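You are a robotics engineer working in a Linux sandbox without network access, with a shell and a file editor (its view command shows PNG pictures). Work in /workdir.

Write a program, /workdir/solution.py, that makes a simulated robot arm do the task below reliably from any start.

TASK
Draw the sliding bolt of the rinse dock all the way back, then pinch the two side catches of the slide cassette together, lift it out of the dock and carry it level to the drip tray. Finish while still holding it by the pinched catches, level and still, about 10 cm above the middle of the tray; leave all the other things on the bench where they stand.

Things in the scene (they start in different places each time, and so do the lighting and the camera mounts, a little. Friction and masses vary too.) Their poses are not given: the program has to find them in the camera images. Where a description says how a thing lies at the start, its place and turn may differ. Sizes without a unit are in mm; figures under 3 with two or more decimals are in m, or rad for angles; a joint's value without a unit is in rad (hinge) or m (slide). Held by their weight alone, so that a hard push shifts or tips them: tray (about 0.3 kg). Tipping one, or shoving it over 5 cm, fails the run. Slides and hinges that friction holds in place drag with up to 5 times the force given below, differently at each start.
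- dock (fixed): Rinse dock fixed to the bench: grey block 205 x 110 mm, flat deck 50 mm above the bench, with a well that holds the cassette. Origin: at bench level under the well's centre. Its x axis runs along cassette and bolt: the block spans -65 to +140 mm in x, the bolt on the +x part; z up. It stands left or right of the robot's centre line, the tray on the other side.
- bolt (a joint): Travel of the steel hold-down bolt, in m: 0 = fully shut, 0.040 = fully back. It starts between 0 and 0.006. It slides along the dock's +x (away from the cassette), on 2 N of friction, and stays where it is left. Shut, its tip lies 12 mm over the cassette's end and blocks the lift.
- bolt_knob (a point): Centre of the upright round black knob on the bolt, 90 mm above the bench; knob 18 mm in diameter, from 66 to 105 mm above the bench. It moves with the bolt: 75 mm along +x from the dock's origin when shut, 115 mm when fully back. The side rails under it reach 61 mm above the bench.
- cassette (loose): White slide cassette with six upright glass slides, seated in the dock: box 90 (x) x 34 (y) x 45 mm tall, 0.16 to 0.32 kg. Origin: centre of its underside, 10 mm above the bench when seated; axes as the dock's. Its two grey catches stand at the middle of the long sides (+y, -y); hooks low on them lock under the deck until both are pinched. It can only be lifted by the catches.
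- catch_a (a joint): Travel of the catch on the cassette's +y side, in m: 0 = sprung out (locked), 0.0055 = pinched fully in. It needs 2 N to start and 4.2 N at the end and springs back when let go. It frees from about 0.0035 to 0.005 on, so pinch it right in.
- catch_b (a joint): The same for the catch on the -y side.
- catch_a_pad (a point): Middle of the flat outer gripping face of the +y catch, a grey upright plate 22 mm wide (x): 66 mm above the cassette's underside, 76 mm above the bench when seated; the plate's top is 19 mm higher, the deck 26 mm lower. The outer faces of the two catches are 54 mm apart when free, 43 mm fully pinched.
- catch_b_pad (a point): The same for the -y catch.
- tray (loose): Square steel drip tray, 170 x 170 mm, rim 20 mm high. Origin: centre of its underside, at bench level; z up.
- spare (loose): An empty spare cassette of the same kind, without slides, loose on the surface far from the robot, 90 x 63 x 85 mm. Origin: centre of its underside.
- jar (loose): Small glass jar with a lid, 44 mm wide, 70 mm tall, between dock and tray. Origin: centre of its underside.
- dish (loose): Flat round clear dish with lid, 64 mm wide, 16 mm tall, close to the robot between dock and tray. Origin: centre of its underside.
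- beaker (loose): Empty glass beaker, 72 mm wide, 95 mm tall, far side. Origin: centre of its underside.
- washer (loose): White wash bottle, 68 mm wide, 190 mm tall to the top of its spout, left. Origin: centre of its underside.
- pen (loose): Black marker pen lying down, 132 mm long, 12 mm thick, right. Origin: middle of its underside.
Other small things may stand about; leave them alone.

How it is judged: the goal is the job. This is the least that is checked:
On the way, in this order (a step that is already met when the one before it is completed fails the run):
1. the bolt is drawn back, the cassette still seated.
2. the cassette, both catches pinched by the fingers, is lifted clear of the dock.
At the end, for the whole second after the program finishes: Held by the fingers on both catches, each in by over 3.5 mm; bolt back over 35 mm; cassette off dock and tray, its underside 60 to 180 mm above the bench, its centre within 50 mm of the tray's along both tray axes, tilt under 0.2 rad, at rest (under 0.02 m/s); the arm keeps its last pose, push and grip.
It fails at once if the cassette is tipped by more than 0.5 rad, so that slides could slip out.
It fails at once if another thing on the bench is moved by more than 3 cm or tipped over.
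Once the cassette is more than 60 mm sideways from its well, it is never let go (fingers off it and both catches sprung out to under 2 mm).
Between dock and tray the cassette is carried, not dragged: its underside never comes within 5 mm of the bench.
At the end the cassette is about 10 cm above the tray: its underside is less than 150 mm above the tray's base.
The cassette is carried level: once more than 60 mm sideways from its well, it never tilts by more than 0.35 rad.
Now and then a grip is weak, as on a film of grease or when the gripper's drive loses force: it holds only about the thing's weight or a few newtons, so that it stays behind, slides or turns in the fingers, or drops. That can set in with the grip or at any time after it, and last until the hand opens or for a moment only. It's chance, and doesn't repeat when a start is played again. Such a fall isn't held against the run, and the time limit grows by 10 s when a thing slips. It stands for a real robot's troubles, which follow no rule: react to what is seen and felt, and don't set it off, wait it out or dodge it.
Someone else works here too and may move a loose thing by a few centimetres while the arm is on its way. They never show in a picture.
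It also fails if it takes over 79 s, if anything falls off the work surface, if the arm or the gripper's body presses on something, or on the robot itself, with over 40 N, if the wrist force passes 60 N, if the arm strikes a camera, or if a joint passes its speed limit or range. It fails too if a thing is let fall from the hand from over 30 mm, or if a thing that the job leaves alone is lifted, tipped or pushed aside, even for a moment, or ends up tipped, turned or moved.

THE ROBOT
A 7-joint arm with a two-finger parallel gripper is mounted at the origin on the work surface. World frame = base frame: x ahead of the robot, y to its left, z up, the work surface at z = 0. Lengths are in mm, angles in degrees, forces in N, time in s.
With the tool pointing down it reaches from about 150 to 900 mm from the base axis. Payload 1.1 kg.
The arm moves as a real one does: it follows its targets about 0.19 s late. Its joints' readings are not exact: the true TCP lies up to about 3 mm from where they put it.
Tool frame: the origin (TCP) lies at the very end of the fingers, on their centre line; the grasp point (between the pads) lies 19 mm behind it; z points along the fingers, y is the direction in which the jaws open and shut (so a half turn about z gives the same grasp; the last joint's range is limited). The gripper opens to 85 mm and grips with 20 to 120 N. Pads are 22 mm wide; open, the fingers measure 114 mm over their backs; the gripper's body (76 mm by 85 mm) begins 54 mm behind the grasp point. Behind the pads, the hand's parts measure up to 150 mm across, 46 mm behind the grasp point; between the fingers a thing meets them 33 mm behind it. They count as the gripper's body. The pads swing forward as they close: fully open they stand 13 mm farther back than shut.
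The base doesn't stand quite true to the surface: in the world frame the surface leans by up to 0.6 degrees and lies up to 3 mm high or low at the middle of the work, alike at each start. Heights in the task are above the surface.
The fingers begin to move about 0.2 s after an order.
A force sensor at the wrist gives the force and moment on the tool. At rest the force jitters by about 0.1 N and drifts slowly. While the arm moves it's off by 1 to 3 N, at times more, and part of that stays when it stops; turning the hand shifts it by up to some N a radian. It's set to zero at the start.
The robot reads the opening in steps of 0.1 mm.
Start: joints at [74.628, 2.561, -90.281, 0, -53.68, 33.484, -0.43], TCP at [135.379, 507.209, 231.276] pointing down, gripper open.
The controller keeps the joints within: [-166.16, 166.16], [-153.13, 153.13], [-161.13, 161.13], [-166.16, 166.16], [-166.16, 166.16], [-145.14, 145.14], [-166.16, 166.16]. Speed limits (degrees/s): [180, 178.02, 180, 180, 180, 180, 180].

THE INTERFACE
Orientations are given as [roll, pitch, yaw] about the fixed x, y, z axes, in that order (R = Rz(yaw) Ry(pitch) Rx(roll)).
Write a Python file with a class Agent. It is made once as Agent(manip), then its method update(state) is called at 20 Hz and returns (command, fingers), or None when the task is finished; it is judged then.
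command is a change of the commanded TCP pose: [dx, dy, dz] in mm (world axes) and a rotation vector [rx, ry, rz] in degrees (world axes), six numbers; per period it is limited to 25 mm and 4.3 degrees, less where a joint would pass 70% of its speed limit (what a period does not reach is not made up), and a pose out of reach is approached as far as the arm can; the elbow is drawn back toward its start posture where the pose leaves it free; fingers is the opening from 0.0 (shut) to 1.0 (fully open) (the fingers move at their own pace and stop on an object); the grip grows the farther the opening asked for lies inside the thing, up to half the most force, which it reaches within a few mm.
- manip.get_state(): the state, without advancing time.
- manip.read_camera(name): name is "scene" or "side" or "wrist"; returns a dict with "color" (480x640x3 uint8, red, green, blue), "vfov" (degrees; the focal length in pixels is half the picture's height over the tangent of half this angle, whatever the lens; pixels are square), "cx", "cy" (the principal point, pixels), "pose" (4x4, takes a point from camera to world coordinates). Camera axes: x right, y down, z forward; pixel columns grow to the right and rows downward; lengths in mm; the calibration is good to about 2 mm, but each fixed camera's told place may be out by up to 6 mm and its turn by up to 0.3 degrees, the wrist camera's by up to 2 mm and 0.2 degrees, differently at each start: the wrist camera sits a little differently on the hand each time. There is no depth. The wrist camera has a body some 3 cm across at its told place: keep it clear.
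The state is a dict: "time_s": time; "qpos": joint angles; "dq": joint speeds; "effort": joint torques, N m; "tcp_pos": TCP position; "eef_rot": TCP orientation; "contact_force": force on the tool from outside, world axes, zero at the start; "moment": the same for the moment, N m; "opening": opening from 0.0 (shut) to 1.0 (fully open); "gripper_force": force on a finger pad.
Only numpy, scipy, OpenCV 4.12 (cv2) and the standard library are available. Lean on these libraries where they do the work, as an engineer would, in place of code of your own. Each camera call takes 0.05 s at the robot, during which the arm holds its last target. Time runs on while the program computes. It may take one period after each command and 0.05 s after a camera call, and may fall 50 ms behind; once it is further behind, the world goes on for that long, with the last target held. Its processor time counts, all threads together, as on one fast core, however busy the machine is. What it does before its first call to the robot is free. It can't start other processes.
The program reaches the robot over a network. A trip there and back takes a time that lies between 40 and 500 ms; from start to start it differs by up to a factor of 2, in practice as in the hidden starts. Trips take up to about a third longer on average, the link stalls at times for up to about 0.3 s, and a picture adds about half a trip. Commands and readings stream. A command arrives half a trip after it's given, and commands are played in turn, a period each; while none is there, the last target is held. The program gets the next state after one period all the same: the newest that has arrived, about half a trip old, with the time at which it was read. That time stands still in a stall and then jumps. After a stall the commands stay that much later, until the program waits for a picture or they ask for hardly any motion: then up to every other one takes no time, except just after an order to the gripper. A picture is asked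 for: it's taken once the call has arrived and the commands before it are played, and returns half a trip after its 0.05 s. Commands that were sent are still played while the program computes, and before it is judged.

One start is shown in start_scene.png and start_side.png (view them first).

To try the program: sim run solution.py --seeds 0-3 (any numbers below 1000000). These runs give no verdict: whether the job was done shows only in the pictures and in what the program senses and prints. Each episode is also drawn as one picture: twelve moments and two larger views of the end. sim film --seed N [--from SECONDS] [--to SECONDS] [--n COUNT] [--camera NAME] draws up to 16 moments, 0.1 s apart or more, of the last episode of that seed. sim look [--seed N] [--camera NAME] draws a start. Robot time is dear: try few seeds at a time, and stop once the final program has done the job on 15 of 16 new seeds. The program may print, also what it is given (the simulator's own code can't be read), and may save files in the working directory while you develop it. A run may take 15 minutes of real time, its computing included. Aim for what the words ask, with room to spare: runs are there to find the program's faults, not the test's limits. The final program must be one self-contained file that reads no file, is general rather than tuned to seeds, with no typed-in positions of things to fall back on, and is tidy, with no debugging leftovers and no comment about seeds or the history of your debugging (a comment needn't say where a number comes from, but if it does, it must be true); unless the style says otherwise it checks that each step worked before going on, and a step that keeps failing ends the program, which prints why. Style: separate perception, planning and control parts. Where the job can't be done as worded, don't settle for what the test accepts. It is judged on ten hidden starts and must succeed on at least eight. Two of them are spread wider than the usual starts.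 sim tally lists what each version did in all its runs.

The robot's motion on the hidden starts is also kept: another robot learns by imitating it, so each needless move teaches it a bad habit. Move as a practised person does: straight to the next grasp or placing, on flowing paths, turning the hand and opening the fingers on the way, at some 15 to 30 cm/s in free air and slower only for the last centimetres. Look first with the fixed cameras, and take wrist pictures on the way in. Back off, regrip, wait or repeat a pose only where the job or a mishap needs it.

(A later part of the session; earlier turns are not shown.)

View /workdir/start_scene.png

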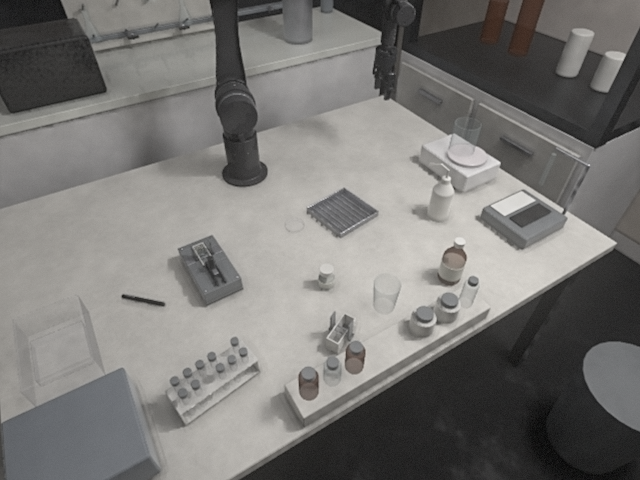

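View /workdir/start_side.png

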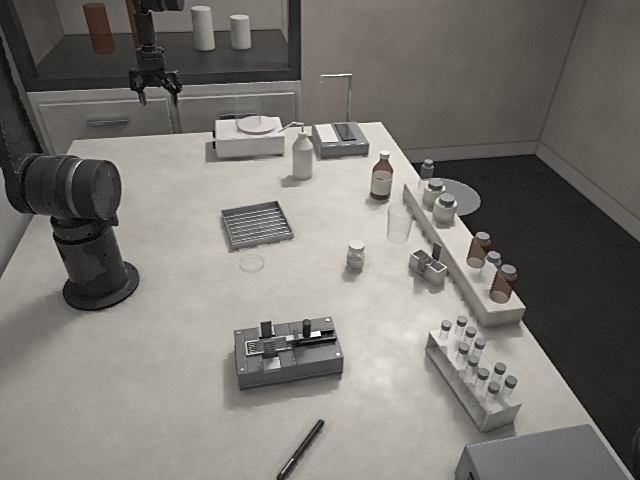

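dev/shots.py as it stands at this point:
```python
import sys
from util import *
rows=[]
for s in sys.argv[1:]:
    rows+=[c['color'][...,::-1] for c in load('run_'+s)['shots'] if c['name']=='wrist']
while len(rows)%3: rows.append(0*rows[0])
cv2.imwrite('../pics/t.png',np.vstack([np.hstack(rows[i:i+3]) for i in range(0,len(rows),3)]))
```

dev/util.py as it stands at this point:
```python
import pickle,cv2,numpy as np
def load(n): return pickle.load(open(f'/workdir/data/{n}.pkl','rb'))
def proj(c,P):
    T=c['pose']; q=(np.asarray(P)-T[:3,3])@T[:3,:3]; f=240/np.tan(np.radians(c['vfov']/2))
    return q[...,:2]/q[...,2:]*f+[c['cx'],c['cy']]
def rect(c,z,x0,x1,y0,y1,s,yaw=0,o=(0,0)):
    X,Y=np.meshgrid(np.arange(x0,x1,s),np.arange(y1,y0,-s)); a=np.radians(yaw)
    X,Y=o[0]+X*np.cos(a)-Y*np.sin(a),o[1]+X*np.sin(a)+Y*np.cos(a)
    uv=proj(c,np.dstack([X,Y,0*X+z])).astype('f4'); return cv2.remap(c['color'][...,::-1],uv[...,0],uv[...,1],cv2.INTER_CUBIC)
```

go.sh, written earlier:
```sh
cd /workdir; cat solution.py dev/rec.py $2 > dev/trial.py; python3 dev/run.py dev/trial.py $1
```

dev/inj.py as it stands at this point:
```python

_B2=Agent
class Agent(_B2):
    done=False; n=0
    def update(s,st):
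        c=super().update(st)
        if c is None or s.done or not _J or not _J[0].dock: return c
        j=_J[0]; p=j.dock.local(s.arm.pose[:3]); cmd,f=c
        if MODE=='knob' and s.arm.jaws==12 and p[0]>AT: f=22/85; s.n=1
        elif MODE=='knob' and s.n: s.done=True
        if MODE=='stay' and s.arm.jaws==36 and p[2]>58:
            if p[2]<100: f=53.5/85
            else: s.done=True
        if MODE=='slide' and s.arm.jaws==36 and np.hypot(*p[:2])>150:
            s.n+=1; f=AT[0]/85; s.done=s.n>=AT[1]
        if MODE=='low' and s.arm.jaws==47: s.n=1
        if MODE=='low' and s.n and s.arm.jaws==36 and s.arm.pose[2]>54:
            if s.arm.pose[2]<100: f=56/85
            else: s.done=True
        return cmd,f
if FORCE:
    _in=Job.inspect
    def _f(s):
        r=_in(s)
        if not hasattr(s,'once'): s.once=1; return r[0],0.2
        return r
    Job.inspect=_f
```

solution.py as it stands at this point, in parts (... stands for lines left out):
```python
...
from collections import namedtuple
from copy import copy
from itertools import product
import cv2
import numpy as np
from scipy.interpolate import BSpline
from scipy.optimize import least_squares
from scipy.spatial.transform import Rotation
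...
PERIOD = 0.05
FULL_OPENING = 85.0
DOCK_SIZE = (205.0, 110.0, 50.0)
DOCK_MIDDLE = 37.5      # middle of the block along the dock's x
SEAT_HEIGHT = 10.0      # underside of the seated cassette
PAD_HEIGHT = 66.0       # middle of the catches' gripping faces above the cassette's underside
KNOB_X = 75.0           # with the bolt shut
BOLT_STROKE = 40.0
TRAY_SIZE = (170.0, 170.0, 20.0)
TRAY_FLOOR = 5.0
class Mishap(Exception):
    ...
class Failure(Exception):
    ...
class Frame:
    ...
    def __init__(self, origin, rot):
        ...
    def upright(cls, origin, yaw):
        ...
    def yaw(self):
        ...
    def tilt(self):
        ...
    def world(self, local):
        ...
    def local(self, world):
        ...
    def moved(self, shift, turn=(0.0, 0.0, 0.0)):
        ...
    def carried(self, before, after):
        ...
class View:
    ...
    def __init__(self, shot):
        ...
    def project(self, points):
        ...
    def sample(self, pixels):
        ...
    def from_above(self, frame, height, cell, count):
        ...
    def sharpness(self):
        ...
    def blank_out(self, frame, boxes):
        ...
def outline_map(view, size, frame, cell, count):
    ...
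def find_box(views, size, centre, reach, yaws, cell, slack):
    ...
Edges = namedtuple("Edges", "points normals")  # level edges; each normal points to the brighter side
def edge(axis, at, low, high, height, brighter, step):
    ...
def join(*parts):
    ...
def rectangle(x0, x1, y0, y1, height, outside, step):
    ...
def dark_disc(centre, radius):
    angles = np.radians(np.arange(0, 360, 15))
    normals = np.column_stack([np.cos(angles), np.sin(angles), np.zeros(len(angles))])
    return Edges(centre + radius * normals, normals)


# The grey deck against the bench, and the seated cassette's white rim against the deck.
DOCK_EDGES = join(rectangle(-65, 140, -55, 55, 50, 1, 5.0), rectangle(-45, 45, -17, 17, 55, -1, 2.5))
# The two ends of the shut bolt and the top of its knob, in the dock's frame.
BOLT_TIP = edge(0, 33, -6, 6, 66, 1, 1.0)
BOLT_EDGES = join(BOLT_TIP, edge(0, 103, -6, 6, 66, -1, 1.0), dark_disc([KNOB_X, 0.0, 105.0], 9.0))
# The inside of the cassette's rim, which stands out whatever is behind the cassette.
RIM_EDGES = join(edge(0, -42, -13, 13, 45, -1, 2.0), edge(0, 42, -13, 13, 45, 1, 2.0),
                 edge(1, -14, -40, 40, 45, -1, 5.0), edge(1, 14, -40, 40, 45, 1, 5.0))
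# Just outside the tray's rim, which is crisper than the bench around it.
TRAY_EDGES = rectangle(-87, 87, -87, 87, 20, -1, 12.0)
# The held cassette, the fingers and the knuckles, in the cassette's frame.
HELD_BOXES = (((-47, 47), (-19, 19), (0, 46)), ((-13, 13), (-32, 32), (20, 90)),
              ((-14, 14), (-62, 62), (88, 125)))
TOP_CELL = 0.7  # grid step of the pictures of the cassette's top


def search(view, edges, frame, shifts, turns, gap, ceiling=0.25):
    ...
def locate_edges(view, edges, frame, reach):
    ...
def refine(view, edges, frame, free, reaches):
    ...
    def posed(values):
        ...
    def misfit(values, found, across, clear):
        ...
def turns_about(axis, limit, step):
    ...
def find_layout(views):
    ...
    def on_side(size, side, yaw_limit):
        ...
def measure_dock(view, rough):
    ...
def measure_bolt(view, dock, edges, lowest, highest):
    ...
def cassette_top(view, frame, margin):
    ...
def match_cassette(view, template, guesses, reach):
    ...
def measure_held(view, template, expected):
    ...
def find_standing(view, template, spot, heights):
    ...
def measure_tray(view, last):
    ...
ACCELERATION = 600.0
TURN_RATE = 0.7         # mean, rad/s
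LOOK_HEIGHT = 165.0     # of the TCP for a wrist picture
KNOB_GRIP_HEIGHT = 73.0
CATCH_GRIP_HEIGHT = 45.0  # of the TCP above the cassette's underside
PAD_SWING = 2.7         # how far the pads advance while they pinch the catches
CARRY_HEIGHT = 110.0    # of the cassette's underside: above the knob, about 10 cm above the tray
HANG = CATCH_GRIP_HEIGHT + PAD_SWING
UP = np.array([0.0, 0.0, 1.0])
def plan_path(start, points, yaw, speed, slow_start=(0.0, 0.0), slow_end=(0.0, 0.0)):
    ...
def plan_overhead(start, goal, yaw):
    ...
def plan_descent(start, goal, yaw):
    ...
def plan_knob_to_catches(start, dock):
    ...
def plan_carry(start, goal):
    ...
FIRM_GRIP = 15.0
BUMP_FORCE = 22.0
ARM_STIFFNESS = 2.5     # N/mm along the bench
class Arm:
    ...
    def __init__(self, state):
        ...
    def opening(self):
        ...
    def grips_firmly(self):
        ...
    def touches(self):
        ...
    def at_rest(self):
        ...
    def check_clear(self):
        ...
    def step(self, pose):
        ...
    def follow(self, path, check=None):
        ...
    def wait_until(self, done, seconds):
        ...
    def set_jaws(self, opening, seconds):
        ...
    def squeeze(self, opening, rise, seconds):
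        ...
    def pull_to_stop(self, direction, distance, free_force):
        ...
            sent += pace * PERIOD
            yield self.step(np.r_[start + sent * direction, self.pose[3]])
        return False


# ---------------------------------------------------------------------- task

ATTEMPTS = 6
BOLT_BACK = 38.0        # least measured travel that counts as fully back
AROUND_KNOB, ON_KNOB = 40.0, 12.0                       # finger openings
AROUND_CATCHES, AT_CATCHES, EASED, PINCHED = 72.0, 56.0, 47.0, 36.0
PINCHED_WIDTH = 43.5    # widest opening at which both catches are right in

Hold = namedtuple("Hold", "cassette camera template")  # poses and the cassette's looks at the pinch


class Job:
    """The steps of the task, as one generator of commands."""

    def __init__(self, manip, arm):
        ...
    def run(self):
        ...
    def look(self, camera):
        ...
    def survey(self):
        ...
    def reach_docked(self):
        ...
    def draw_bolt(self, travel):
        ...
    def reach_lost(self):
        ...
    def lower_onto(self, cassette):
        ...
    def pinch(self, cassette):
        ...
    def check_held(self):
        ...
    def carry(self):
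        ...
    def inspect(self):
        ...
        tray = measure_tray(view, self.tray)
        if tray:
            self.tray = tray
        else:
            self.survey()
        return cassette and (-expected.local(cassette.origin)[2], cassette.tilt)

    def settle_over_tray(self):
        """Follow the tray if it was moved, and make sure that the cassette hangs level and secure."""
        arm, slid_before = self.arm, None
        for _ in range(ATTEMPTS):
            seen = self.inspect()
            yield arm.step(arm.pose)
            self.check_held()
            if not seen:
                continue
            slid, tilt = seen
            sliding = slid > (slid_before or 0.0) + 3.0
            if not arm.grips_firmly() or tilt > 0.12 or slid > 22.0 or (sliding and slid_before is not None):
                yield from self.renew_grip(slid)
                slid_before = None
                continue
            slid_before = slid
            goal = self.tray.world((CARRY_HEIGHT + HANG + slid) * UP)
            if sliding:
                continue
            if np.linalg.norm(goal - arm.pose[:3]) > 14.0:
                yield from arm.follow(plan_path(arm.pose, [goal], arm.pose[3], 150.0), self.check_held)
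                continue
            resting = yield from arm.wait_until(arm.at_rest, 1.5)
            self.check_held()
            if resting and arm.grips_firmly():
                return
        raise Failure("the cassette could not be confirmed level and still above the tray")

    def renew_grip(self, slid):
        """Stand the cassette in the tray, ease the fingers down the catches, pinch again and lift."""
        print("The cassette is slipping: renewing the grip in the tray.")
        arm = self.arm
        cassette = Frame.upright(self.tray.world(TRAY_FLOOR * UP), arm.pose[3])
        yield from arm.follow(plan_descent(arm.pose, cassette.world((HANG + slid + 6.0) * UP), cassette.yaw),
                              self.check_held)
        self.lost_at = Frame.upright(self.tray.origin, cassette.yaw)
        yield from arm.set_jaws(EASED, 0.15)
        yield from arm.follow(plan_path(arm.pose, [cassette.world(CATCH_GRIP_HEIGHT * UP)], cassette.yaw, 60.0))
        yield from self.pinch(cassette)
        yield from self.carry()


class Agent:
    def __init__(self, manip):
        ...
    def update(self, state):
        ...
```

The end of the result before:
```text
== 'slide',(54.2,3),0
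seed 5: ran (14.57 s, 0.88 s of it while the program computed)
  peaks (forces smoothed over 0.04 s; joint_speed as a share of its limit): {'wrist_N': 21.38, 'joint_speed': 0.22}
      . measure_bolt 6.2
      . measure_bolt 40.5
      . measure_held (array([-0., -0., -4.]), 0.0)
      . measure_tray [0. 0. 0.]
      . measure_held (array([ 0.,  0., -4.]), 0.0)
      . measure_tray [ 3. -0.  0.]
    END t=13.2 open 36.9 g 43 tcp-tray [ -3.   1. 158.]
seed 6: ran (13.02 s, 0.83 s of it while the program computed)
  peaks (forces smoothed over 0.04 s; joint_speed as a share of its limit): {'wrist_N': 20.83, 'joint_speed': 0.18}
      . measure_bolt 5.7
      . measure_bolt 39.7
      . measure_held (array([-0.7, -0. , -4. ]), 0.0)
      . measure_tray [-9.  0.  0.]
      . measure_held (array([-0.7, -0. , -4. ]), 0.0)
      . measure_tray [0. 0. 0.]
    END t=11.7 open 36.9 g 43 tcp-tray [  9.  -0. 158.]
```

```bash
cd /workdir/dev; t(){ echo "== $1"; (echo "MODE,AT,FORCE=$1"; cat inj.py) > inj_now.py; sh go.sh $2 dev/inj_now.py | grep -v -e drawn -e printed -e ' run$'; }
sed -i "s|s.n+=1; f=AT\[0\]/85; s.done=s.n>=AT\[1\]|s.n+=1; s.done=s.n>=7*AT[1]; f=AT[0]/85 if (s.n-1)%7<3 else f|" inj.py; t "'slide',(54.2,2),0" 5;  t "'slide',(54.2,4),0" 8; python3 shots.py 5 8
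```

View /workdir/pics/t.png

```text
== 'slide',(54.2,2),0
seed 5: ran (14.59 s, 0.84 s of it while the program computed)
  peaks (forces smoothed over 0.04 s; joint_speed as a share of its limit): {'wrist_N': 20.65, 'joint_speed': 0.22}
      . measure_bolt 6.2
      . measure_bolt 40.5
      . measure_held (array([ -1.4,  -0.7, -12. ]), 0.0)
      . measure_tray [ 3. -0.  0.]
      . measure_held (array([ -1.4,  -0.7, -12. ]), 0.0)
      . measure_tray [0. 0. 0.]
    END t=13.2 open 36.7 g 39 tcp-tray [ -3.   1. 158.]
== 'slide',(54.2,4),0
seed 8: ran (19.99 s, 1.62 s of it while the program computed)
  peaks (forces smoothed over 0.04 s; joint_speed as a share of its limit): {'wrist_N': 34.32, 'joint_speed': 0.17}; upsets: ['tray was moved 16 mm at 11.2 s']
      . measure_bolt 1.0
      . measure_bolt 39.0
      . measure_held (array([  2.5,  -0. , -22. ]), 0.05)
      . measure_tray [-9. 24.  0.]
      . measure_held (array([  2.5,   0. , -22. ]), 0.05)
      . measure_tray [ -0. -24.   0.]
      . measure_held (array([  2.5,  -0. , -22. ]), 0.05)
      . measure_tray [ 3. 24.  0.]
      . measure_held (array([ -0.7,   0. , -24. ]), 0.0)
      . measure_tray [0. 0. 0.]
    The cassette is slipping: renewing the grip in the tray.
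      . measure_held (array([-1.4, -0.7, -2. ]), 0.0)
      . measure_tray [-3.  0.  0.]
    END t=18.6 open 36.9 g 44 tcp-tray [  3.   0. 158.]
```

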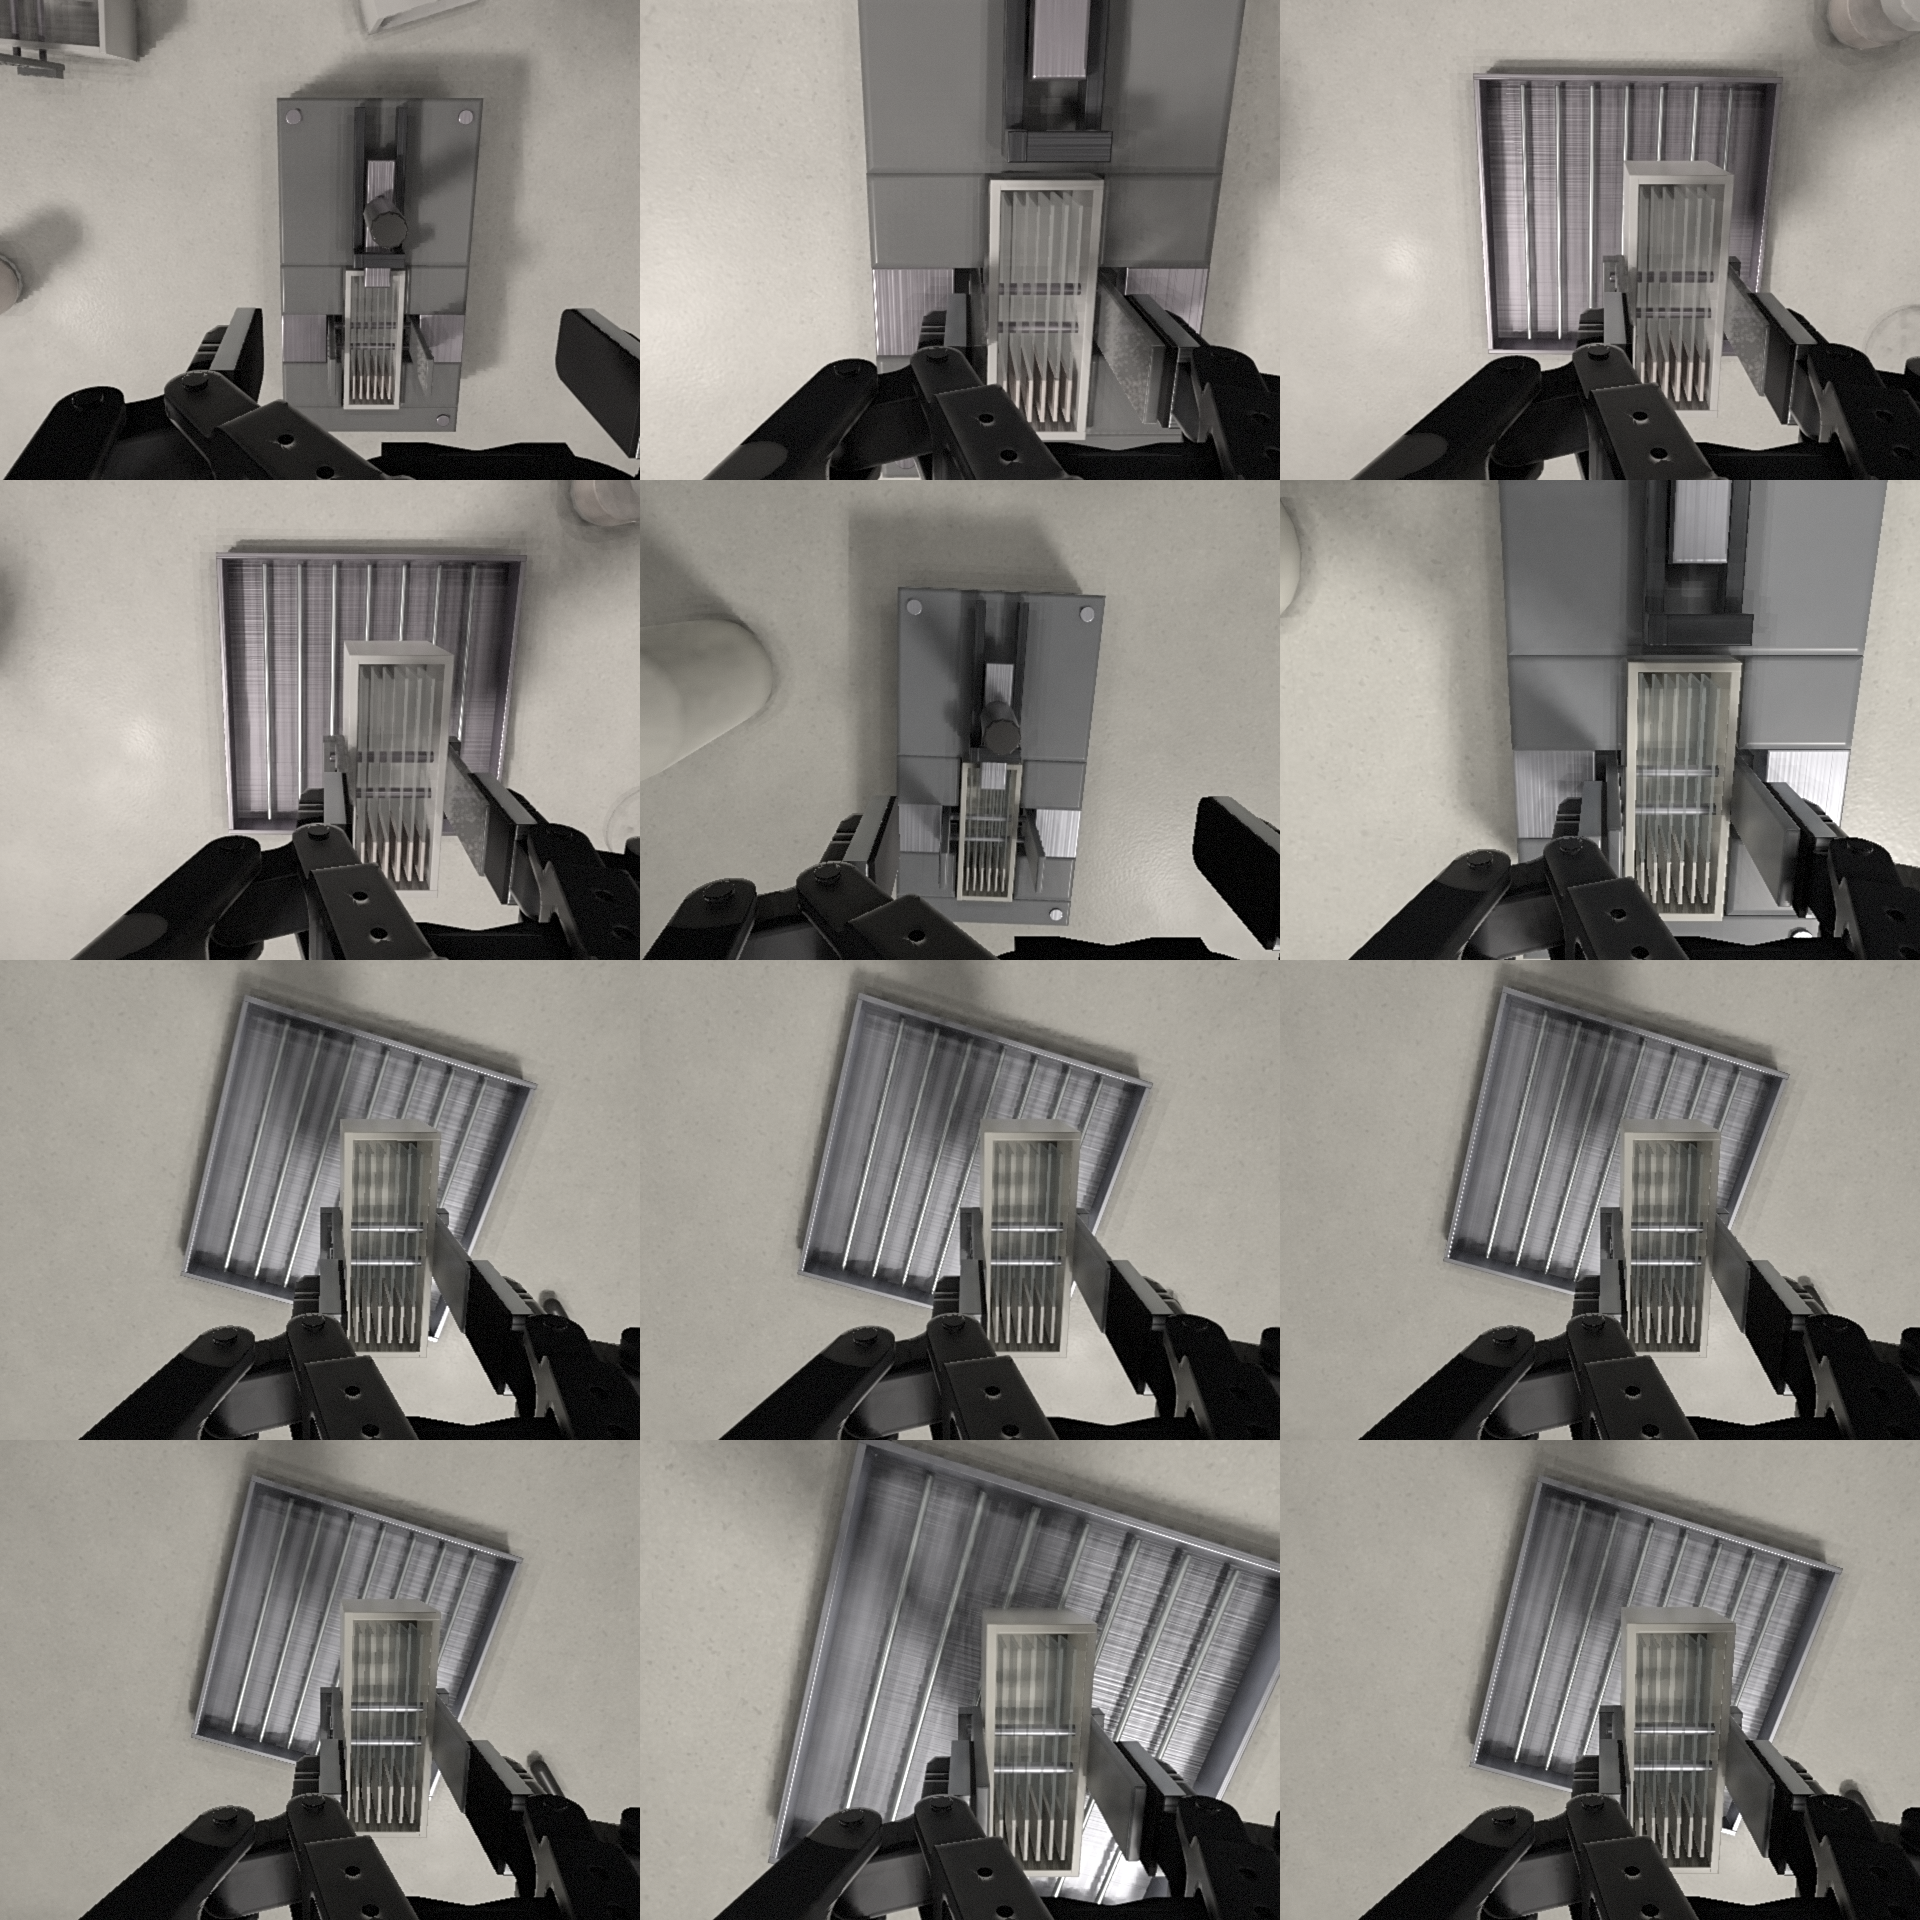

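```bash
cd /workdir; python3 - <<'E'
s=open('solution.py').read()
s=s.replace('''# Just outside the tray's rim, which is crisper than the bench around it.
TRAY_EDGES = rectangle(-87, 87, -87, 87, 20, -1, 12.0)''','''# The tray's rim is crisper than the bench just outside it and, unlike a rib, than the bench a rib's
# pitch farther out; the second outline's longer normals widen its comparison to that.
TRAY_EDGES = join(rectangle(-87, 87, -87, 87, 20, -1, 14.0), rectangle(-94, 94, -94, 94, 20, -3, 19.0))''')
open('solution.py','w').write(s)
E
cd dev; cat > t9.py <<'E'
import sys,time; sys.path.insert(0,'/workdir')
from util import *
import solution as so
from solution import *
rng=np.random.default_rng(0); NEW=TRAY_EDGES; OLD=rectangle(-87, 87, -87, 87, 20, -1, 12.0)
for s in range(1,15):
    d=load(f'run_{s}'); S=d['shots']; W=[c for c in S if c['name']=='wrist']; dock=Frame.upright(*d['dock']); _,tray=find_layout([View(c) for c in S[:2]])
    k=[i for i,c in enumerate(W) if abs(c['pose'][2,3]-201)<6][0 if s>2 else -1]; ref=View(W[k])
    for c in W[k+1:]:
        if c['pose'][2,3]<285 or np.linalg.norm(c['pose'][:2,3]-tray.origin[:2])>120 or c['st']['opening']>.5: continue
        v=View(c); ex=dock.moved([0,0,10]).carried(ref.camera,v.camera).moved(-2.7*UP); v.blank_out(ex,HELD_BOXES); out=[]
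        for E in (OLD,NEW):
            so.TRAY_EDGES=E; t0=time.process_time(); t=measure_tray(v,tray); dt=time.process_time()-t0; sh=v.sharpness()
            st=np.arange(-45,46,1.5); G=np.array(list(product(st,st,[0.]))); far=np.hypot(G[:,0],G[:,1])>13
            a=search(sh,E,t,G[~far],turns_about(2,3,1.5),3.5)[0]; b=search(sh,E,t,G[far],turns_about(2,3,1.5),3.5)[0]
            out.append('%s %.3f/%.3f=%.2f %.2fs'%(tray.local(t.origin)[:2].round(),b,a,b/a,dt))
        print(s,*out,sep=' | ')
E
python3 t9.py
```

```text
1 | [-3.  3.] 0.055/0.078=0.71 0.14s | [-3.  3.] 0.057/0.075=0.76 0.27s
2 | [ 9. -9.] 0.060/0.081=0.74 0.12s | [ 9. -9.] 0.061/0.078=0.78 0.19s
3 | [-21.  27.] 0.073/0.095=0.77 0.13s | [-21.  27.] 0.072/0.100=0.72 0.19s
3 | [-21.  27.] 0.076/0.102=0.75 0.11s | [-21.  27.] 0.069/0.104=0.66 0.18s
4 | [0. 0.] 0.061/0.077=0.79 0.11s | [0. 0.] 0.058/0.079=0.73 0.17s
5 | [ 3. -0.] 0.064/0.080=0.80 0.11s | [0. 0.] 0.064/0.089=0.72 0.19s
5 | [ 3. -0.] 0.066/0.080=0.82 0.11s | [0. 0.] 0.065/0.085=0.77 0.20s
6 | [-9.  0.] 0.060/0.078=0.77 0.12s | [-9. -3.] 0.059/0.081=0.72 0.20s
6 | [-9.  0.] 0.056/0.075=0.75 0.11s | [-9. -3.] 0.057/0.079=0.72 0.20s
7 | [-0. -3.] 0.059/0.075=0.79 0.11s | [-0. -3.] 0.059/0.079=0.75 0.19s
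7 | [-0. -3.] 0.053/0.076=0.69 0.12s | [-0. -3.] 0.053/0.076=0.70 0.17s
7 | [-0. -3.] 0.055/0.078=0.70 0.11s | [-0. -3.] 0.053/0.080=0.66 0.19s
8 | [-9. 24.] 0.072/0.080=0.90 0.11s | [-9. 24.] 0.070/0.085=0.82 0.17s
8 | [-9.  0.] 0.075/0.075=0.99 0.12s | [-9. 24.] 0.072/0.079=0.90 0.18s
8 | [-6. 24.] 0.076/0.088=0.87 0.10s | [-9. 24.] 0.072/0.081=0.89 0.18s
8 | [-6. 24.] 0.079/0.098=0.80 0.12s | [-6. 24.] 0.069/0.096=0.73 0.19s
8 | [-9. 24.] 0.073/0.083=0.89 0.13s | [-9. 24.] 0.066/0.088=0.75 0.19s
9 | [-15. -12.] 0.057/0.078=0.73 0.11s | [-15. -12.] 0.056/0.075=0.75 0.18s
10 | [-6.  0.] 0.065/0.085=0.77 0.12s | [-9. -0.] 0.067/0.083=0.80 0.18s
11 | [-6. -0.] 0.065/0.086=0.76 0.12s | [-6. -0.] 0.063/0.083=0.76 0.17s
12 | [-3.  3.] 0.059/0.076=0.78 0.13s | [-3.  3.] 0.056/0.077=0.74 0.19s
13 | [-18. -27.] 0.063/0.088=0.71 0.13s | [-18. -27.] 0.063/0.089=0.71 0.19s
13 | [-18. -30.] 0.072/0.099=0.73 0.12s | [-18. -27.] 0.070/0.099=0.71 0.19s
14 | [0. 0.] 0.064/0.089=0.72 0.12s | [0. 0.] 0.054/0.085=0.64 0.17s
```

```bash
cd /workdir; python3 - <<'E'
s=open('solution.py').read()
a=s.index("    def settle_over_tray"); b=s.index("    def renew_grip")
s=s[:a]+'''    def settle_over_tray(self):
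        """Follow the tray if it was moved, and make sure that the cassette hangs level and secure."""
        arm, slid_before = self.arm, None
        for _ in range(LOOKS_AT_TRAY):
            seen = self.inspect()
            yield arm.step(arm.pose)
            self.check_held()
            if not seen:
                continue
            slid, tilt = seen
            slid_more = slid > (slid_before or 0.0) + 3.0
            still_sliding = slid_more and slid_before is not None
            slid_before = slid
            goal = self.tray.world((CARRY_HEIGHT + HANG + slid) * UP)
            miss = np.linalg.norm(goal - arm.pose[:3])
            if still_sliding or slid > MOST_SLIDE or tilt > MOST_TILT or not arm.grips_firmly():
                yield from self.renew_grip(slid)
                slid_before = None
            elif slid_more:
                continue  # the next picture tells whether it has stopped
            elif miss > MOST_MISS:
                yield from arm.follow(plan_path(arm.pose, [goal], arm.pose[3], 150.0), self.check_held)
            elif (yield from arm.wait_until(arm.at_rest, 1.5)) and arm.grips_firmly():
                print(f"Done: held {miss:.0f} mm from the goal above the tray, tilt {tilt:.2f} rad, "
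                      f"grip {arm.state['gripper_force']:.0f} N at {arm.opening:.1f} mm.")
                return
        raise Failure("the cassette could not be confirmed level and still above the tray")

'''+s[b:]
s=s.replace("ATTEMPTS = 6\n","ATTEMPTS = 6\nLOOKS_AT_TRAY = 8\nMOST_MISS = 14.0        # from the goal above the tray\nMOST_SLIDE, MOST_TILT = 20.0, 0.12  # of the cassette in the fingers\n")
s=s.replace('''AROUND_KNOB, ON_KNOB = 40.0, 12.0                       # finger openings
''','''# Finger openings.
AROUND_KNOB, ON_KNOB = 40.0, 12.0
''').replace("the cassette's looks at","a picture of the cassette's top at")
s=s.replace("Hold = namedtuple(\"Hold\", \"cassette camera template\")  # poses and a picture of the cassette's top at the pinch","# The poses of cassette and wrist camera at the pinch, and how the cassette's top looked then.\nHold = namedtuple(\"Hold\", \"cassette camera template\")")
open('solution.py','w').write(s)
E
sed -n '205,700p' solution.py; awk 'length>120' solution.py; sim run solution.py --seeds 100-107
```

```text
    return best_score, best


def locate_edges(view, edges, frame, reach):
    """For each edge point: the pixel of the strongest edge within reach, its normal, and if it is clear."""
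    pixels = view.project(frame.world(edges.points))
    along = view.project(frame.world(edges.points + np.cross(edges.normals, [0, 0, 1]))) - pixels
    across = along[:, ::-1] * [1, -1] / np.linalg.norm(along, axis=1, keepdims=True)
    offsets = np.arange(-reach, reach + 0.1, 0.5)
    line = pixels[:, None] + offsets[:, None] * across[:, None]
    rise = np.nan_to_num(view.sample(line + across[:, None]) - view.sample(line - across[:, None]))
    peak = rise.max(axis=1, keepdims=True)
    weight = (rise - peak / 2).clip(1e-9) * (abs(offsets - offsets[rise.argmax(axis=1), None]) <= 2)
    return pixels + across * (weight @ offsets / weight.sum(axis=1))[:, None], across, peak[:, 0] > 0.06


def refine(view, edges, frame, free, reaches):
    """Fit the free coordinates (0-2 shifts, 3-5 turns) to the picture: share of points matched, pose."""
    def posed(values):
        change = np.zeros(6)
        change[free] = values
        return frame.moved(change[:3], change[3:] / 100)

    def misfit(values, found, across, clear):
        return ((view.project(posed(values).world(edges.points)) - found) * across).sum(axis=1)[clear]

    values = np.zeros(len(free))
    for reach in reaches:
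        located = locate_edges(view, edges, posed(values), reach)
        if located[2].sum() < 10:
            return 0.0, frame
        fit = least_squares(misfit, values, args=located, loss="cauchy", f_scale=reach / 6, xtol=1e-3, ftol=1e-4)
        values = fit.x
    return np.sum(abs(fit.fun) < 1.2) / len(edges.points), posed(values)


def turns_about(axis, limit, step):
    """Rotation vectors about one axis, from -limit to limit degrees."""
    return np.radians(np.arange(-limit, limit + step / 2, step))[:, None] * np.eye(3)[axis]


def find_layout(views):
    """Rough poses of the dock and the tray, which stand on opposite sides of the centre line.

    The dock's bolt end is taken to be the one farther from the robot.
    """
    def on_side(size, side, yaw_limit):
        yaws = np.radians(np.arange(-yaw_limit, yaw_limit, 5))
        return find_box(views, size, (490.0, side * 270.0), 270.0, yaws, cell=4.0, slack=2)

    layouts = [(on_side(DOCK_SIZE, side, 90), on_side(TRAY_SIZE, -side, 45)) for side in (1, -1)]
    (dock_score, block), (tray_score, tray) = max(layouts, key=lambda pair: pair[0][0] + pair[1][0])
    if min(dock_score, tray_score) < 0.3:
        return None
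    return block.moved([-DOCK_MIDDLE, 0.0, 0.0]), tray


def measure_dock(view, rough):
    """The dock's pose from a wrist picture, or None."""
    steps = np.arange(-21.0, 21.1, 3.0)
    _, near = search(view, DOCK_EDGES, rough, product(steps, steps, [0.0]), turns_about(2, 6, 2), gap=2.5)
    matched, dock = refine(view, DOCK_EDGES, near, [0, 1, 2, 5], reaches=(8, 3))
    return dock if matched > 0.55 else None


def measure_bolt(view, dock, edges, lowest, highest):
    """The bolt's travel, or None if it is not seen between lowest and highest."""
    shifts = product(np.arange(lowest, highest, 0.25), [0.0], [0.0])
    score, bolt = search(view, edges, dock, shifts, [np.zeros(3)], gap=0.8, ceiling=0.7)
    return dock.local(bolt.origin)[0] if score > 0.08 else None


def cassette_top(view, frame, margin):
    """Fine detail in the plane of the cassette's rim, without the side that a knuckle hides."""
    half_x, half_y, extra = (round(length / TOP_CELL) for length in (45, 17, margin))
    top = view.from_above(frame, 45.0, TOP_CELL, 2 * (half_x + extra) + 1)
    top = top[half_x - half_y:half_x + half_y // 3 + 2 * extra]
    return cv2.patchNaNs(top - cv2.GaussianBlur(top, (9, 9), 0)).clip(-0.15, 0.15)


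def match_cassette(view, template, guesses, reach):
    """Score and pose of the best match within reach of any guess, in that guess's plane."""
    best_score, best = -1.0, None
    for guess in guesses:
        scores = cv2.matchTemplate(cassette_top(view, guess, reach), template, cv2.TM_CCOEFF_NORMED)
        _, score, _, place = cv2.minMaxLoc(scores)
        if score > best_score:
            best_score, best = score, guess.moved([*(np.array(place) - len(scores) // 2) * TOP_CELL, 0.0])
    return best_score, best


def measure_held(view, template, expected):
    """The pose of the held cassette, which may have slid down or swung between the pads, or None."""
    guesses = [expected.moved([0.0, 0.0, PAD_HEIGHT], turn).moved([0.0, 0.0, slide - PAD_HEIGHT])
               for turn in turns_about(1, 18, 3) for slide in np.arange(-32.0, 2.1, 2.0)]
    score, cassette = match_cassette(view, template, guesses, 2.0)
    return cassette if score > 0.4 else None


def find_standing(view, template, spot, heights):
    """The pose of the cassette if it stands upright near the spot at about one of the heights."""
    guesses = [spot.moved([0.0, 0.0, height], turn) for height in heights for turn in turns_about(2, 40, 2)]
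    score, near = match_cassette(view, template, guesses, 70.0)
    matched, cassette = refine(view, RIM_EDGES, near, [0, 1, 2, 5], reaches=(4, 2))
    return cassette if score > 0.4 and matched > 0.6 else None


def measure_tray(view, last):
    """The tray's pose from a wrist picture, near where it was last seen, or None."""
    steps = np.arange(-60.0, 60.1, 3.0)
    score, tray = search(view.sharpness(), TRAY_EDGES, last, product(steps, steps, [0.0]),
                         turns_about(2, 18, 3), gap=3.5)
    return tray if score > 0.035 else None


# ------------------------------------------------------------------ planning

ACCELERATION = 600.0
TURN_RATE = 0.7         # mean, rad/s
LOOK_HEIGHT = 165.0     # of the TCP for a wrist picture
KNOB_GRIP_HEIGHT = 73.0
CATCH_GRIP_HEIGHT = 45.0  # of the TCP above the cassette's underside
PAD_SWING = 2.7         # how far the pads advance while they pinch the catches
CARRY_HEIGHT = 110.0    # of the cassette's underside: above the knob, about 10 cm above the tray
HANG = CATCH_GRIP_HEIGHT + PAD_SWING
UP = np.array([0.0, 0.0, 1.0])


def plan_path(start, points, yaw, speed, slow_start=(0.0, 0.0), slow_end=(0.0, 0.0)):
    """Poses (x, y, z, yaw), one per period, along a smooth curve from the start pose.

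    The curve ends at the last point and is drawn toward the others.
    slow_start and slow_end give the length and the speed limit of its first and last stretch.
    """
    points = np.array([start[:3], *points], float)
    degree = min(2, len(points) - 1)
    knots = np.r_[np.zeros(degree), np.linspace(0, 1, len(points) - degree + 1), np.ones(degree)]
    curve = BSpline(knots, points, degree)(np.linspace(0, 1, 300))
    steps = np.linalg.norm(np.diff(curve, axis=0), axis=1) + 1e-6
    arc = np.r_[0.0, np.cumsum(steps)]
    bend = np.linalg.norm(np.gradient(np.gradient(curve, arc, axis=0), arc, axis=0), axis=1)
    turn = yaw - start[3]
    speed = min(speed, TURN_RATE * arc[-1] / (abs(turn) + 1e-9))
    limit = np.minimum(speed, np.sqrt(ACCELERATION / (bend + 1e-9)))
    for distance, (length, slow) in ((arc, slow_start), (arc[-1] - arc, slow_end)):
        limit = np.where(distance < length, np.minimum(limit, slow), limit)
    limit[[0, -1]] = 0.0
    pace = np.sqrt((limit ** 2 + 2 * ACCELERATION * abs(arc[:, None] - arc)).min(axis=1))
    times = np.r_[0.0, np.cumsum(2 * steps / (pace[1:] + pace[:-1]))]
    ticks = np.linspace(0, times[-1], int(times[-1] / PERIOD) + 2)[1:]
    done = np.interp(ticks, times, arc) / arc[-1]
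    place = [np.interp(ticks, times, coordinate) for coordinate in curve.T]
    return np.column_stack([*place, start[3] + turn * done ** 2 * (3 - 2 * done)])


def plan_overhead(start, goal, yaw):
    """Through free air, keeping to the height of the higher end."""
    low, high = sorted((start[:3], goal), key=lambda point: point[2])
    return plan_path(start, [[low[0], low[1], high[2]], goal], yaw, 280.0)


def plan_descent(start, goal, yaw):
    """Down onto a grip: lined up with it early, and slow at the end."""
    return plan_path(start, [goal + 0.7 * (start[2] - goal[2]) * UP, goal], yaw, 170.0, slow_end=(12.0, 70.0))


def plan_knob_to_catches(start, dock):
    """Along the dock with the fingers astride it, sinking once the knob is left behind."""
    points = dock.world([[50.0, 0.0, KNOB_GRIP_HEIGHT], [0.0, 0.0, SEAT_HEIGHT + CATCH_GRIP_HEIGHT]])
    return plan_path(start, points, dock.yaw, 180.0, slow_end=(12.0, 70.0))


def plan_carry(start, goal):
    """Straight up until the cassette is clear, then round into a level line to the goal."""
    top = np.array([start[0], start[1], goal[2]])
    bend_end = top + (goal - top) * min(0.5, 80.0 / (np.linalg.norm(goal - top) + 1e-9))
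    points = [(start[:3] + top) / 2, top, bend_end, goal]
    return plan_path(start, points, start[3], 220.0, slow_start=(40.0, 110.0))


# ------------------------------------------------------------------- control

FIRM_GRIP = 15.0
BUMP_FORCE = 22.0
ARM_STIFFNESS = 2.5     # N/mm along the bench


class Arm:
    """Keeps the commanded pose and finger opening. Its motions are generators of commands."""

    def __init__(self, state):
        self.state = state
        self.pose = np.r_[state["tcp_pos"], np.radians(state["eef_rot"][2])]
        self.jaws = FULL_OPENING

    @property
    def opening(self):
        return self.state["opening"] * FULL_OPENING

    def grips_firmly(self):
        return self.state["gripper_force"] > FIRM_GRIP

    def touches(self):
        return self.state["gripper_force"] > 1.0

    def at_rest(self):
        arrived = np.linalg.norm(self.state["tcp_pos"] - self.pose[:3]) < 4.0
        return arrived and abs(self.state["dq"]).max() < 0.8

    def check_clear(self):
        if not self.touches() and np.linalg.norm(self.state["contact_force"]) > BUMP_FORCE:
            raise Mishap("the hand ran into something")

    def step(self, pose):
        change, self.pose = pose - self.pose, np.array(pose)
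        return [*change[:3], 0.0, 0.0, np.degrees(change[3])], self.jaws / FULL_OPENING

    def follow(self, path, check=None):
        """Stream a path; check is called every period and raises to break it off."""
        for pose in path:
            if check:
                check()
            yield self.step(pose)

    def wait_until(self, done, seconds):
        """Hold the pose; returns whether the condition came true in time."""
        deadline = self.state["time_s"] + seconds
        while not done():
            if self.state["time_s"] > deadline:
                return False
            yield self.step(self.pose)
        return True

    def set_jaws(self, opening, seconds):
        """Order an opening and hold the pose while the fingers get going."""
        self.jaws = opening
        yield from self.follow([self.pose] * round(seconds / PERIOD))

    def squeeze(self, opening, rise, seconds):
        """Close gradually, while the hand rises as much as the pads advance."""
        count = round(seconds / PERIOD)
        for jaws in np.linspace(self.jaws, opening, count + 1)[1:]:
            self.jaws = jaws
            yield self.step(self.pose + np.r_[rise / count * UP, 0.0])

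    def pull_to_stop(self, direction, distance, free_force):
        """Draw a gripped slide to its stop about distance away; returns whether the stop was felt.

        The arm gives under the slide's drag, so the target runs ahead by that much and a little more.
        """
        start, deadline = self.state["tcp_pos"], self.state["time_s"] + 2.5
        drags, sent, pace = [], 0.0, 0.0
        while self.state["time_s"] < deadline:
            moved = (self.state["tcp_pos"] - start) @ direction
            resistance = (free_force - self.state["contact_force"]) @ direction
            if min(3.0, distance / 4) < moved < distance - 2.0:
                drags.append(resistance)
            drag = np.clip(np.median(drags), 0.0, 14.0) if drags else 2.0
            if moved > distance - 2.0 and resistance > drag + 3.0:
                return True
            if moved > distance + 2.5 or resistance > 30.0:
                break
            left = max(0.0, distance + 3.0 + drag / ARM_STIFFNESS - sent)
            pace = min(pace + ACCELERATION * PERIOD, 90.0, 15.0 + 5.0 * left, left / PERIOD)
            sent += pace * PERIOD
            yield self.step(np.r_[start + sent * direction, self.pose[3]])
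        return False


# ---------------------------------------------------------------------- task

ATTEMPTS = 6
LOOKS_AT_TRAY = 8
MOST_MISS = 14.0        # from the goal above the tray
MOST_SLIDE, MOST_TILT = 20.0, 0.12  # of the cassette in the fingers
BOLT_BACK = 38.0        # least measured travel that counts as fully back
# Finger openings.
AROUND_KNOB, ON_KNOB = 40.0, 12.0
AROUND_CATCHES, AT_CATCHES, EASED, PINCHED = 72.0, 56.0, 47.0, 36.0
PINCHED_WIDTH = 43.5    # widest opening at which both catches are right in

# The poses of cassette and wrist camera at the pinch, and how the cassette's top looked then.
Hold = namedtuple("Hold", "cassette camera template")


class Job:
    """The steps of the task, as one generator of commands."""

    def __init__(self, manip, arm):
        self.manip, self.arm = manip, arm
        self.dock = self.tray = self.hold = None
        self.bolt_touched = False
        self.last_felt = None  # where the fingers last felt the cassette
        self.lost_at = None    # where to look for the cassette once it is out of its seat

    def run(self):
        self.survey()
        for _ in range(ATTEMPTS):
            try:
                cassette = yield from (self.reach_lost() if self.lost_at else self.reach_docked())
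                yield from self.pinch(cassette)
                yield from self.carry()
                yield from self.settle_over_tray()
                return
            except Mishap as mishap:
                print(f"Mishap: {mishap}.")
                yield from self.arm.set_jaws(FULL_OPENING, 0.2)
        raise Failure(f"{ATTEMPTS} attempts went wrong")

    def look(self, camera):
        return View(self.manip.read_camera(camera))

    def survey(self):
        for _ in range(3):
            layout = find_layout([self.look("scene"), self.look("side")])
            if layout:
                self.dock, self.tray = layout
                return
        raise Failure("the fixed cameras do not show the dock and the tray")

    def reach_docked(self):
        """Draw the bolt and put the fingers around the catches; returns the cassette's pose."""
        arm = self.arm
        yield from arm.follow(plan_overhead(arm.pose, self.dock.world([KNOB_X, 0.0, LOOK_HEIGHT]), self.dock.yaw))
        view = self.look("wrist")
        dock = measure_dock(view, self.dock)
        if not dock:
            self.survey()
            raise Mishap("the dock is not under the hand")
        self.dock = dock
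        travel = measure_bolt(view, dock, BOLT_EDGES, -2.0, BOLT_STROKE + 2.0 if self.bolt_touched else 8.0)
        if travel is None:
            raise Mishap("the bolt cannot be made out")
        cassette = dock.moved(SEAT_HEIGHT * UP)
        if travel < BOLT_BACK:
            yield from self.draw_bolt(travel)
            yield from arm.follow(plan_knob_to_catches(arm.pose, dock), arm.check_clear)
        else:
            yield from self.lower_onto(cassette)
        return cassette

    def draw_bolt(self, travel):
        arm, dock = self.arm, self.dock
        arm.jaws = AROUND_KNOB
        knob = dock.world([KNOB_X + travel, 0.0, KNOB_GRIP_HEIGHT])
        yield from arm.follow(plan_descent(arm.pose, knob, dock.yaw), arm.check_clear)
        free_force = arm.state["contact_force"]
        arm.jaws, self.bolt_touched = ON_KNOB, True
        if not (yield from arm.wait_until(arm.grips_firmly, 1.6)):
            raise Mishap("no firm grip on the knob")
        if not (yield from arm.pull_to_stop(dock.rot[:, 0], BOLT_STROKE - travel, free_force)):
            raise Mishap("the bolt's end stop was not felt")
        yield from arm.set_jaws(AROUND_CATCHES, 0.2)

    def reach_lost(self):
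        """Find the cassette where it stayed or fell and put the fingers around its catches."""
        arm, spot = self.arm, self.lost_at
        seat = self.dock.moved(SEAT_HEIGHT * UP)
        near_dock = np.linalg.norm(seat.local(spot.origin)[:2]) < 120.0
        heights = (0.0, SEAT_HEIGHT, DOCK_SIZE[2]) if near_dock else (0.0, TRAY_FLOOR)
        yield from arm.follow(plan_overhead(arm.pose, spot.world(LOOK_HEIGHT * UP), spot.yaw))
        for _ in range(3):
            yield from arm.wait_until(lambda: arm.opening > AROUND_CATCHES, 1.0)
            cassette = find_standing(self.look("wrist"), self.hold.template, spot, heights)
            if cassette:
                break
        else:
            raise Failure("the cassette slipped out and is not standing upright where it fell")
        if np.linalg.norm(seat.local(cassette.origin)) < 12.0:
            cassette, self.lost_at = seat, None
        yield from self.lower_onto(cassette)
        return cassette

    def lower_onto(self, cassette):
        self.arm.jaws = AROUND_CATCHES
        path = plan_descent(self.arm.pose, cassette.world(CATCH_GRIP_HEIGHT * UP), cassette.yaw)
        yield from self.arm.follow(path, self.arm.check_clear)

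    def pinch(self, cassette):
        """Pinch both catches right in; the picture taken meanwhile also shows the bolt's tip."""
        arm = self.arm
        yield from arm.set_jaws(min(arm.jaws, AT_CATCHES), 0.1)
        yield from arm.squeeze(PINCHED, PAD_SWING, 0.4)
        view = self.look("wrist")
        self.hold = Hold(cassette, view.camera, cassette_top(view, cassette, 0.0))
        if not (yield from arm.wait_until(lambda: arm.grips_firmly() and arm.opening < PINCHED_WIDTH, 1.2)):
            raise Mishap("the catches are not pinched")
        if not self.lost_at:
            travel = measure_bolt(view, self.dock, BOLT_TIP, 31.0, BOLT_STROKE + 2.0)
            if travel is not None and travel < BOLT_BACK:
                raise Mishap("the bolt is not fully back")

    def check_held(self):
        arm = self.arm
        if arm.touches():
            self.last_felt = arm.state["tcp_pos"]
        elif arm.opening < arm.jaws + 0.5:
            self.lost_at = Frame.upright([*self.last_felt[:2], 0.0], arm.pose[3])
            raise Mishap("the cassette slipped out of the fingers")

    def carry(self):
        goal = self.tray.world((CARRY_HEIGHT + HANG) * UP)
        yield from self.arm.follow(plan_carry(self.arm.pose, goal), self.check_held)

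    def inspect(self):
        """Update the tray's pose; returns how far the cassette has slid down and its tilt, or None."""
        view = self.look("wrist")
        expected = self.hold.cassette.carried(self.hold.camera, view.camera).moved(-PAD_SWING * UP)
        cassette = measure_held(view, self.hold.template, expected)
        view.blank_out(expected, HELD_BOXES)
        tray = measure_tray(view, self.tray)
        if tray:
            self.tray = tray
        else:
            self.survey()
        return cassette and (-expected.local(cassette.origin)[2], cassette.tilt)

    def settle_over_tray(self):
        """Follow the tray if it was moved, and make sure that the cassette hangs level and secure."""
        arm, slid_before = self.arm, None
        for _ in range(LOOKS_AT_TRAY):
            seen = self.inspect()
            yield arm.step(arm.pose)
            self.check_held()
            if not seen:
                continue
            slid, tilt = seen
            slid_more = slid > (slid_before or 0.0) + 3.0
            still_sliding = slid_more and slid_before is not None
            slid_before = slid
            goal = self.tray.world((CARRY_HEIGHT + HANG + slid) * UP)
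            miss = np.linalg.norm(goal - arm.pose[:3])
            if still_sliding or slid > MOST_SLIDE or tilt > MOST_TILT or not arm.grips_firmly():
                yield from self.renew_grip(slid)
                slid_before = None
            elif slid_more:
                continue  # the next picture tells whether it has stopped
            elif miss > MOST_MISS:
                yield from arm.follow(plan_path(arm.pose, [goal], arm.pose[3], 150.0), self.check_held)
            elif (yield from arm.wait_until(arm.at_rest, 1.5)) and arm.grips_firmly():
                print(f"Done: held {miss:.0f} mm from the goal above the tray, tilt {tilt:.2f} rad, "
                      f"grip {arm.state['gripper_force']:.0f} N at {arm.opening:.1f} mm.")
                return
        raise Failure("the cassette could not be confirmed level and still above the tray")

    def renew_grip(self, slid):
        """Stand the cassette in the tray, ease the fingers down the catches, pinch again and lift."""
        print("The cassette is slipping: renewing the grip in the tray.")
        arm = self.arm
        cassette = Frame.upright(self.tray.world(TRAY_FLOOR * UP), arm.pose[3])
        yield from arm.follow(plan_descent(arm.pose, cassette.world((HANG + slid + 6.0) * UP), cassette.yaw),
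                              self.check_held)
        self.lost_at = Frame.upright(self.tray.origin, cassette.yaw)
        yield from arm.set_jaws(EASED, 0.15)
        yield from arm.follow(plan_path(arm.pose, [cassette.world(CATCH_GRIP_HEIGHT * UP)], cassette.yaw, 60.0))
        yield from self.pinch(cassette)
        yield from self.carry()


class Agent:
    def __init__(self, manip):
        self.manip = manip
        self.arm = self.commands = None

    def update(self, state):
        if self.arm is None:
            self.arm = Arm(state)
            self.commands = Job(self.manip, self.arm).run()
        self.arm.state = state
        try:
            return next(self.commands, None)
        except Failure as failure:
            print(f"Stopping: {failure}.")
            return None
seed 100: ran (13.07 s, 0.54 s of it while the program computed)
  peaks (forces smoothed over 0.04 s; joint_speed as a share of its limit): {'wrist_N': 21.65, 'joint_speed': 0.18}
  printed:
    Done: held 14 mm from the goal above the tray, tilt 0.00 rad, grip 48 N at 37.0 mm.
seed 101: ran (13.17 s, 0.54 s of it while the program computed)
  peaks (forces smoothed over 0.04 s; joint_speed as a share of its limit): {'wrist_N': 23.86, 'joint_speed': 0.22}
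  printed:
    Done: held 5 mm from the goal above the tray, tilt 0.00 rad, grip 46 N at 37.0 mm.
seed 102: ran (13.73 s, 0.85 s of it while the program computed)
  peaks (forces smoothed over 0.04 s; joint_speed as a share of its limit): {'wrist_N': 23.42, 'joint_speed': 0.17}; upsets: ['tray was moved 26 mm at 9.9 s']
  printed:
    Done: held 0 mm from the goal above the tray, tilt 0.00 rad, grip 49 N at 37.0 mm.
seed 103: ran (12.25 s, 0.5 s of it while the program computed)
  peaks (forces smoothed over 0.04 s; joint_speed as a share of its limit): {'wrist_N': 25.11, 'joint_speed': 0.23}; upsets: ['tray was moved 18 mm at 2.2 s']
  printed:
    Done: held 13 mm from the goal above the tray, tilt 0.00 rad, grip 47 N at 37.0 mm.
seed 104: ran (12.64 s, 0.58 s of it while the program computed)
  peaks (forces smoothed over 0.04 s; joint_speed as a share of its limit): {'wrist_N': 19.55, 'joint_speed': 0.18}
  printed:
    Done: held 7 mm from the goal above the tray, tilt 0.00 rad, grip 46 N at 37.0 mm.
seed 105: ran (14.53 s, 0.87 s of it while the program computed)
  peaks (forces smoothed over 0.04 s; joint_speed as a share of its limit): {'wrist_N': 20.3, 'joint_speed': 0.17}; upsets: ['tray was moved 29 mm at 10.8 s']
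  printed:
    Done: held 0 mm from the goal above the tray, tilt 0.00 rad, grip 47 N at 37.0 mm.
seed 106: ran (13.36 s, 0.52 s of it while the program computed)
  peaks (forces smoothed over 0.04 s; joint_speed as a share of its limit): {'wrist_N': 20.76, 'joint_speed': 0.23}
  printed:
    Done: held 10 mm from the goal above the tray, tilt 0.00 rad, grip 46 N at 37.0 mm.
seed 107: ran (13.37 s, 0.89 s of it while the program computed)
  peaks (forces smoothed over 0.04 s; joint_speed as a share of its limit): {'wrist_N': 22.03, 'joint_speed': 0.18}
  printed:
    Done: held 0 mm from the goal above the tray, tilt 0.00 rad, grip 48 N at 37.0 mm.
seed 100 drawn, picture: /workdir/pics/film_63_100.png
seed 101 drawn, picture: /workdir/pics/film_63_101.png
seed 102 drawn, picture: /workdir/pics/film_63_102.png
seed 103 drawn, picture: /workdir/pics/film_63_103.png
seed 104 drawn, picture: /workdir/pics/film_63_104.png
seed 105 drawn, picture: /workdir/pics/film_63_105.png
seed 106 drawn, picture: /workdir/pics/film_63_106.png
seed 107 drawn, picture: /workdir/pics/film_63_107.png
8 run
```

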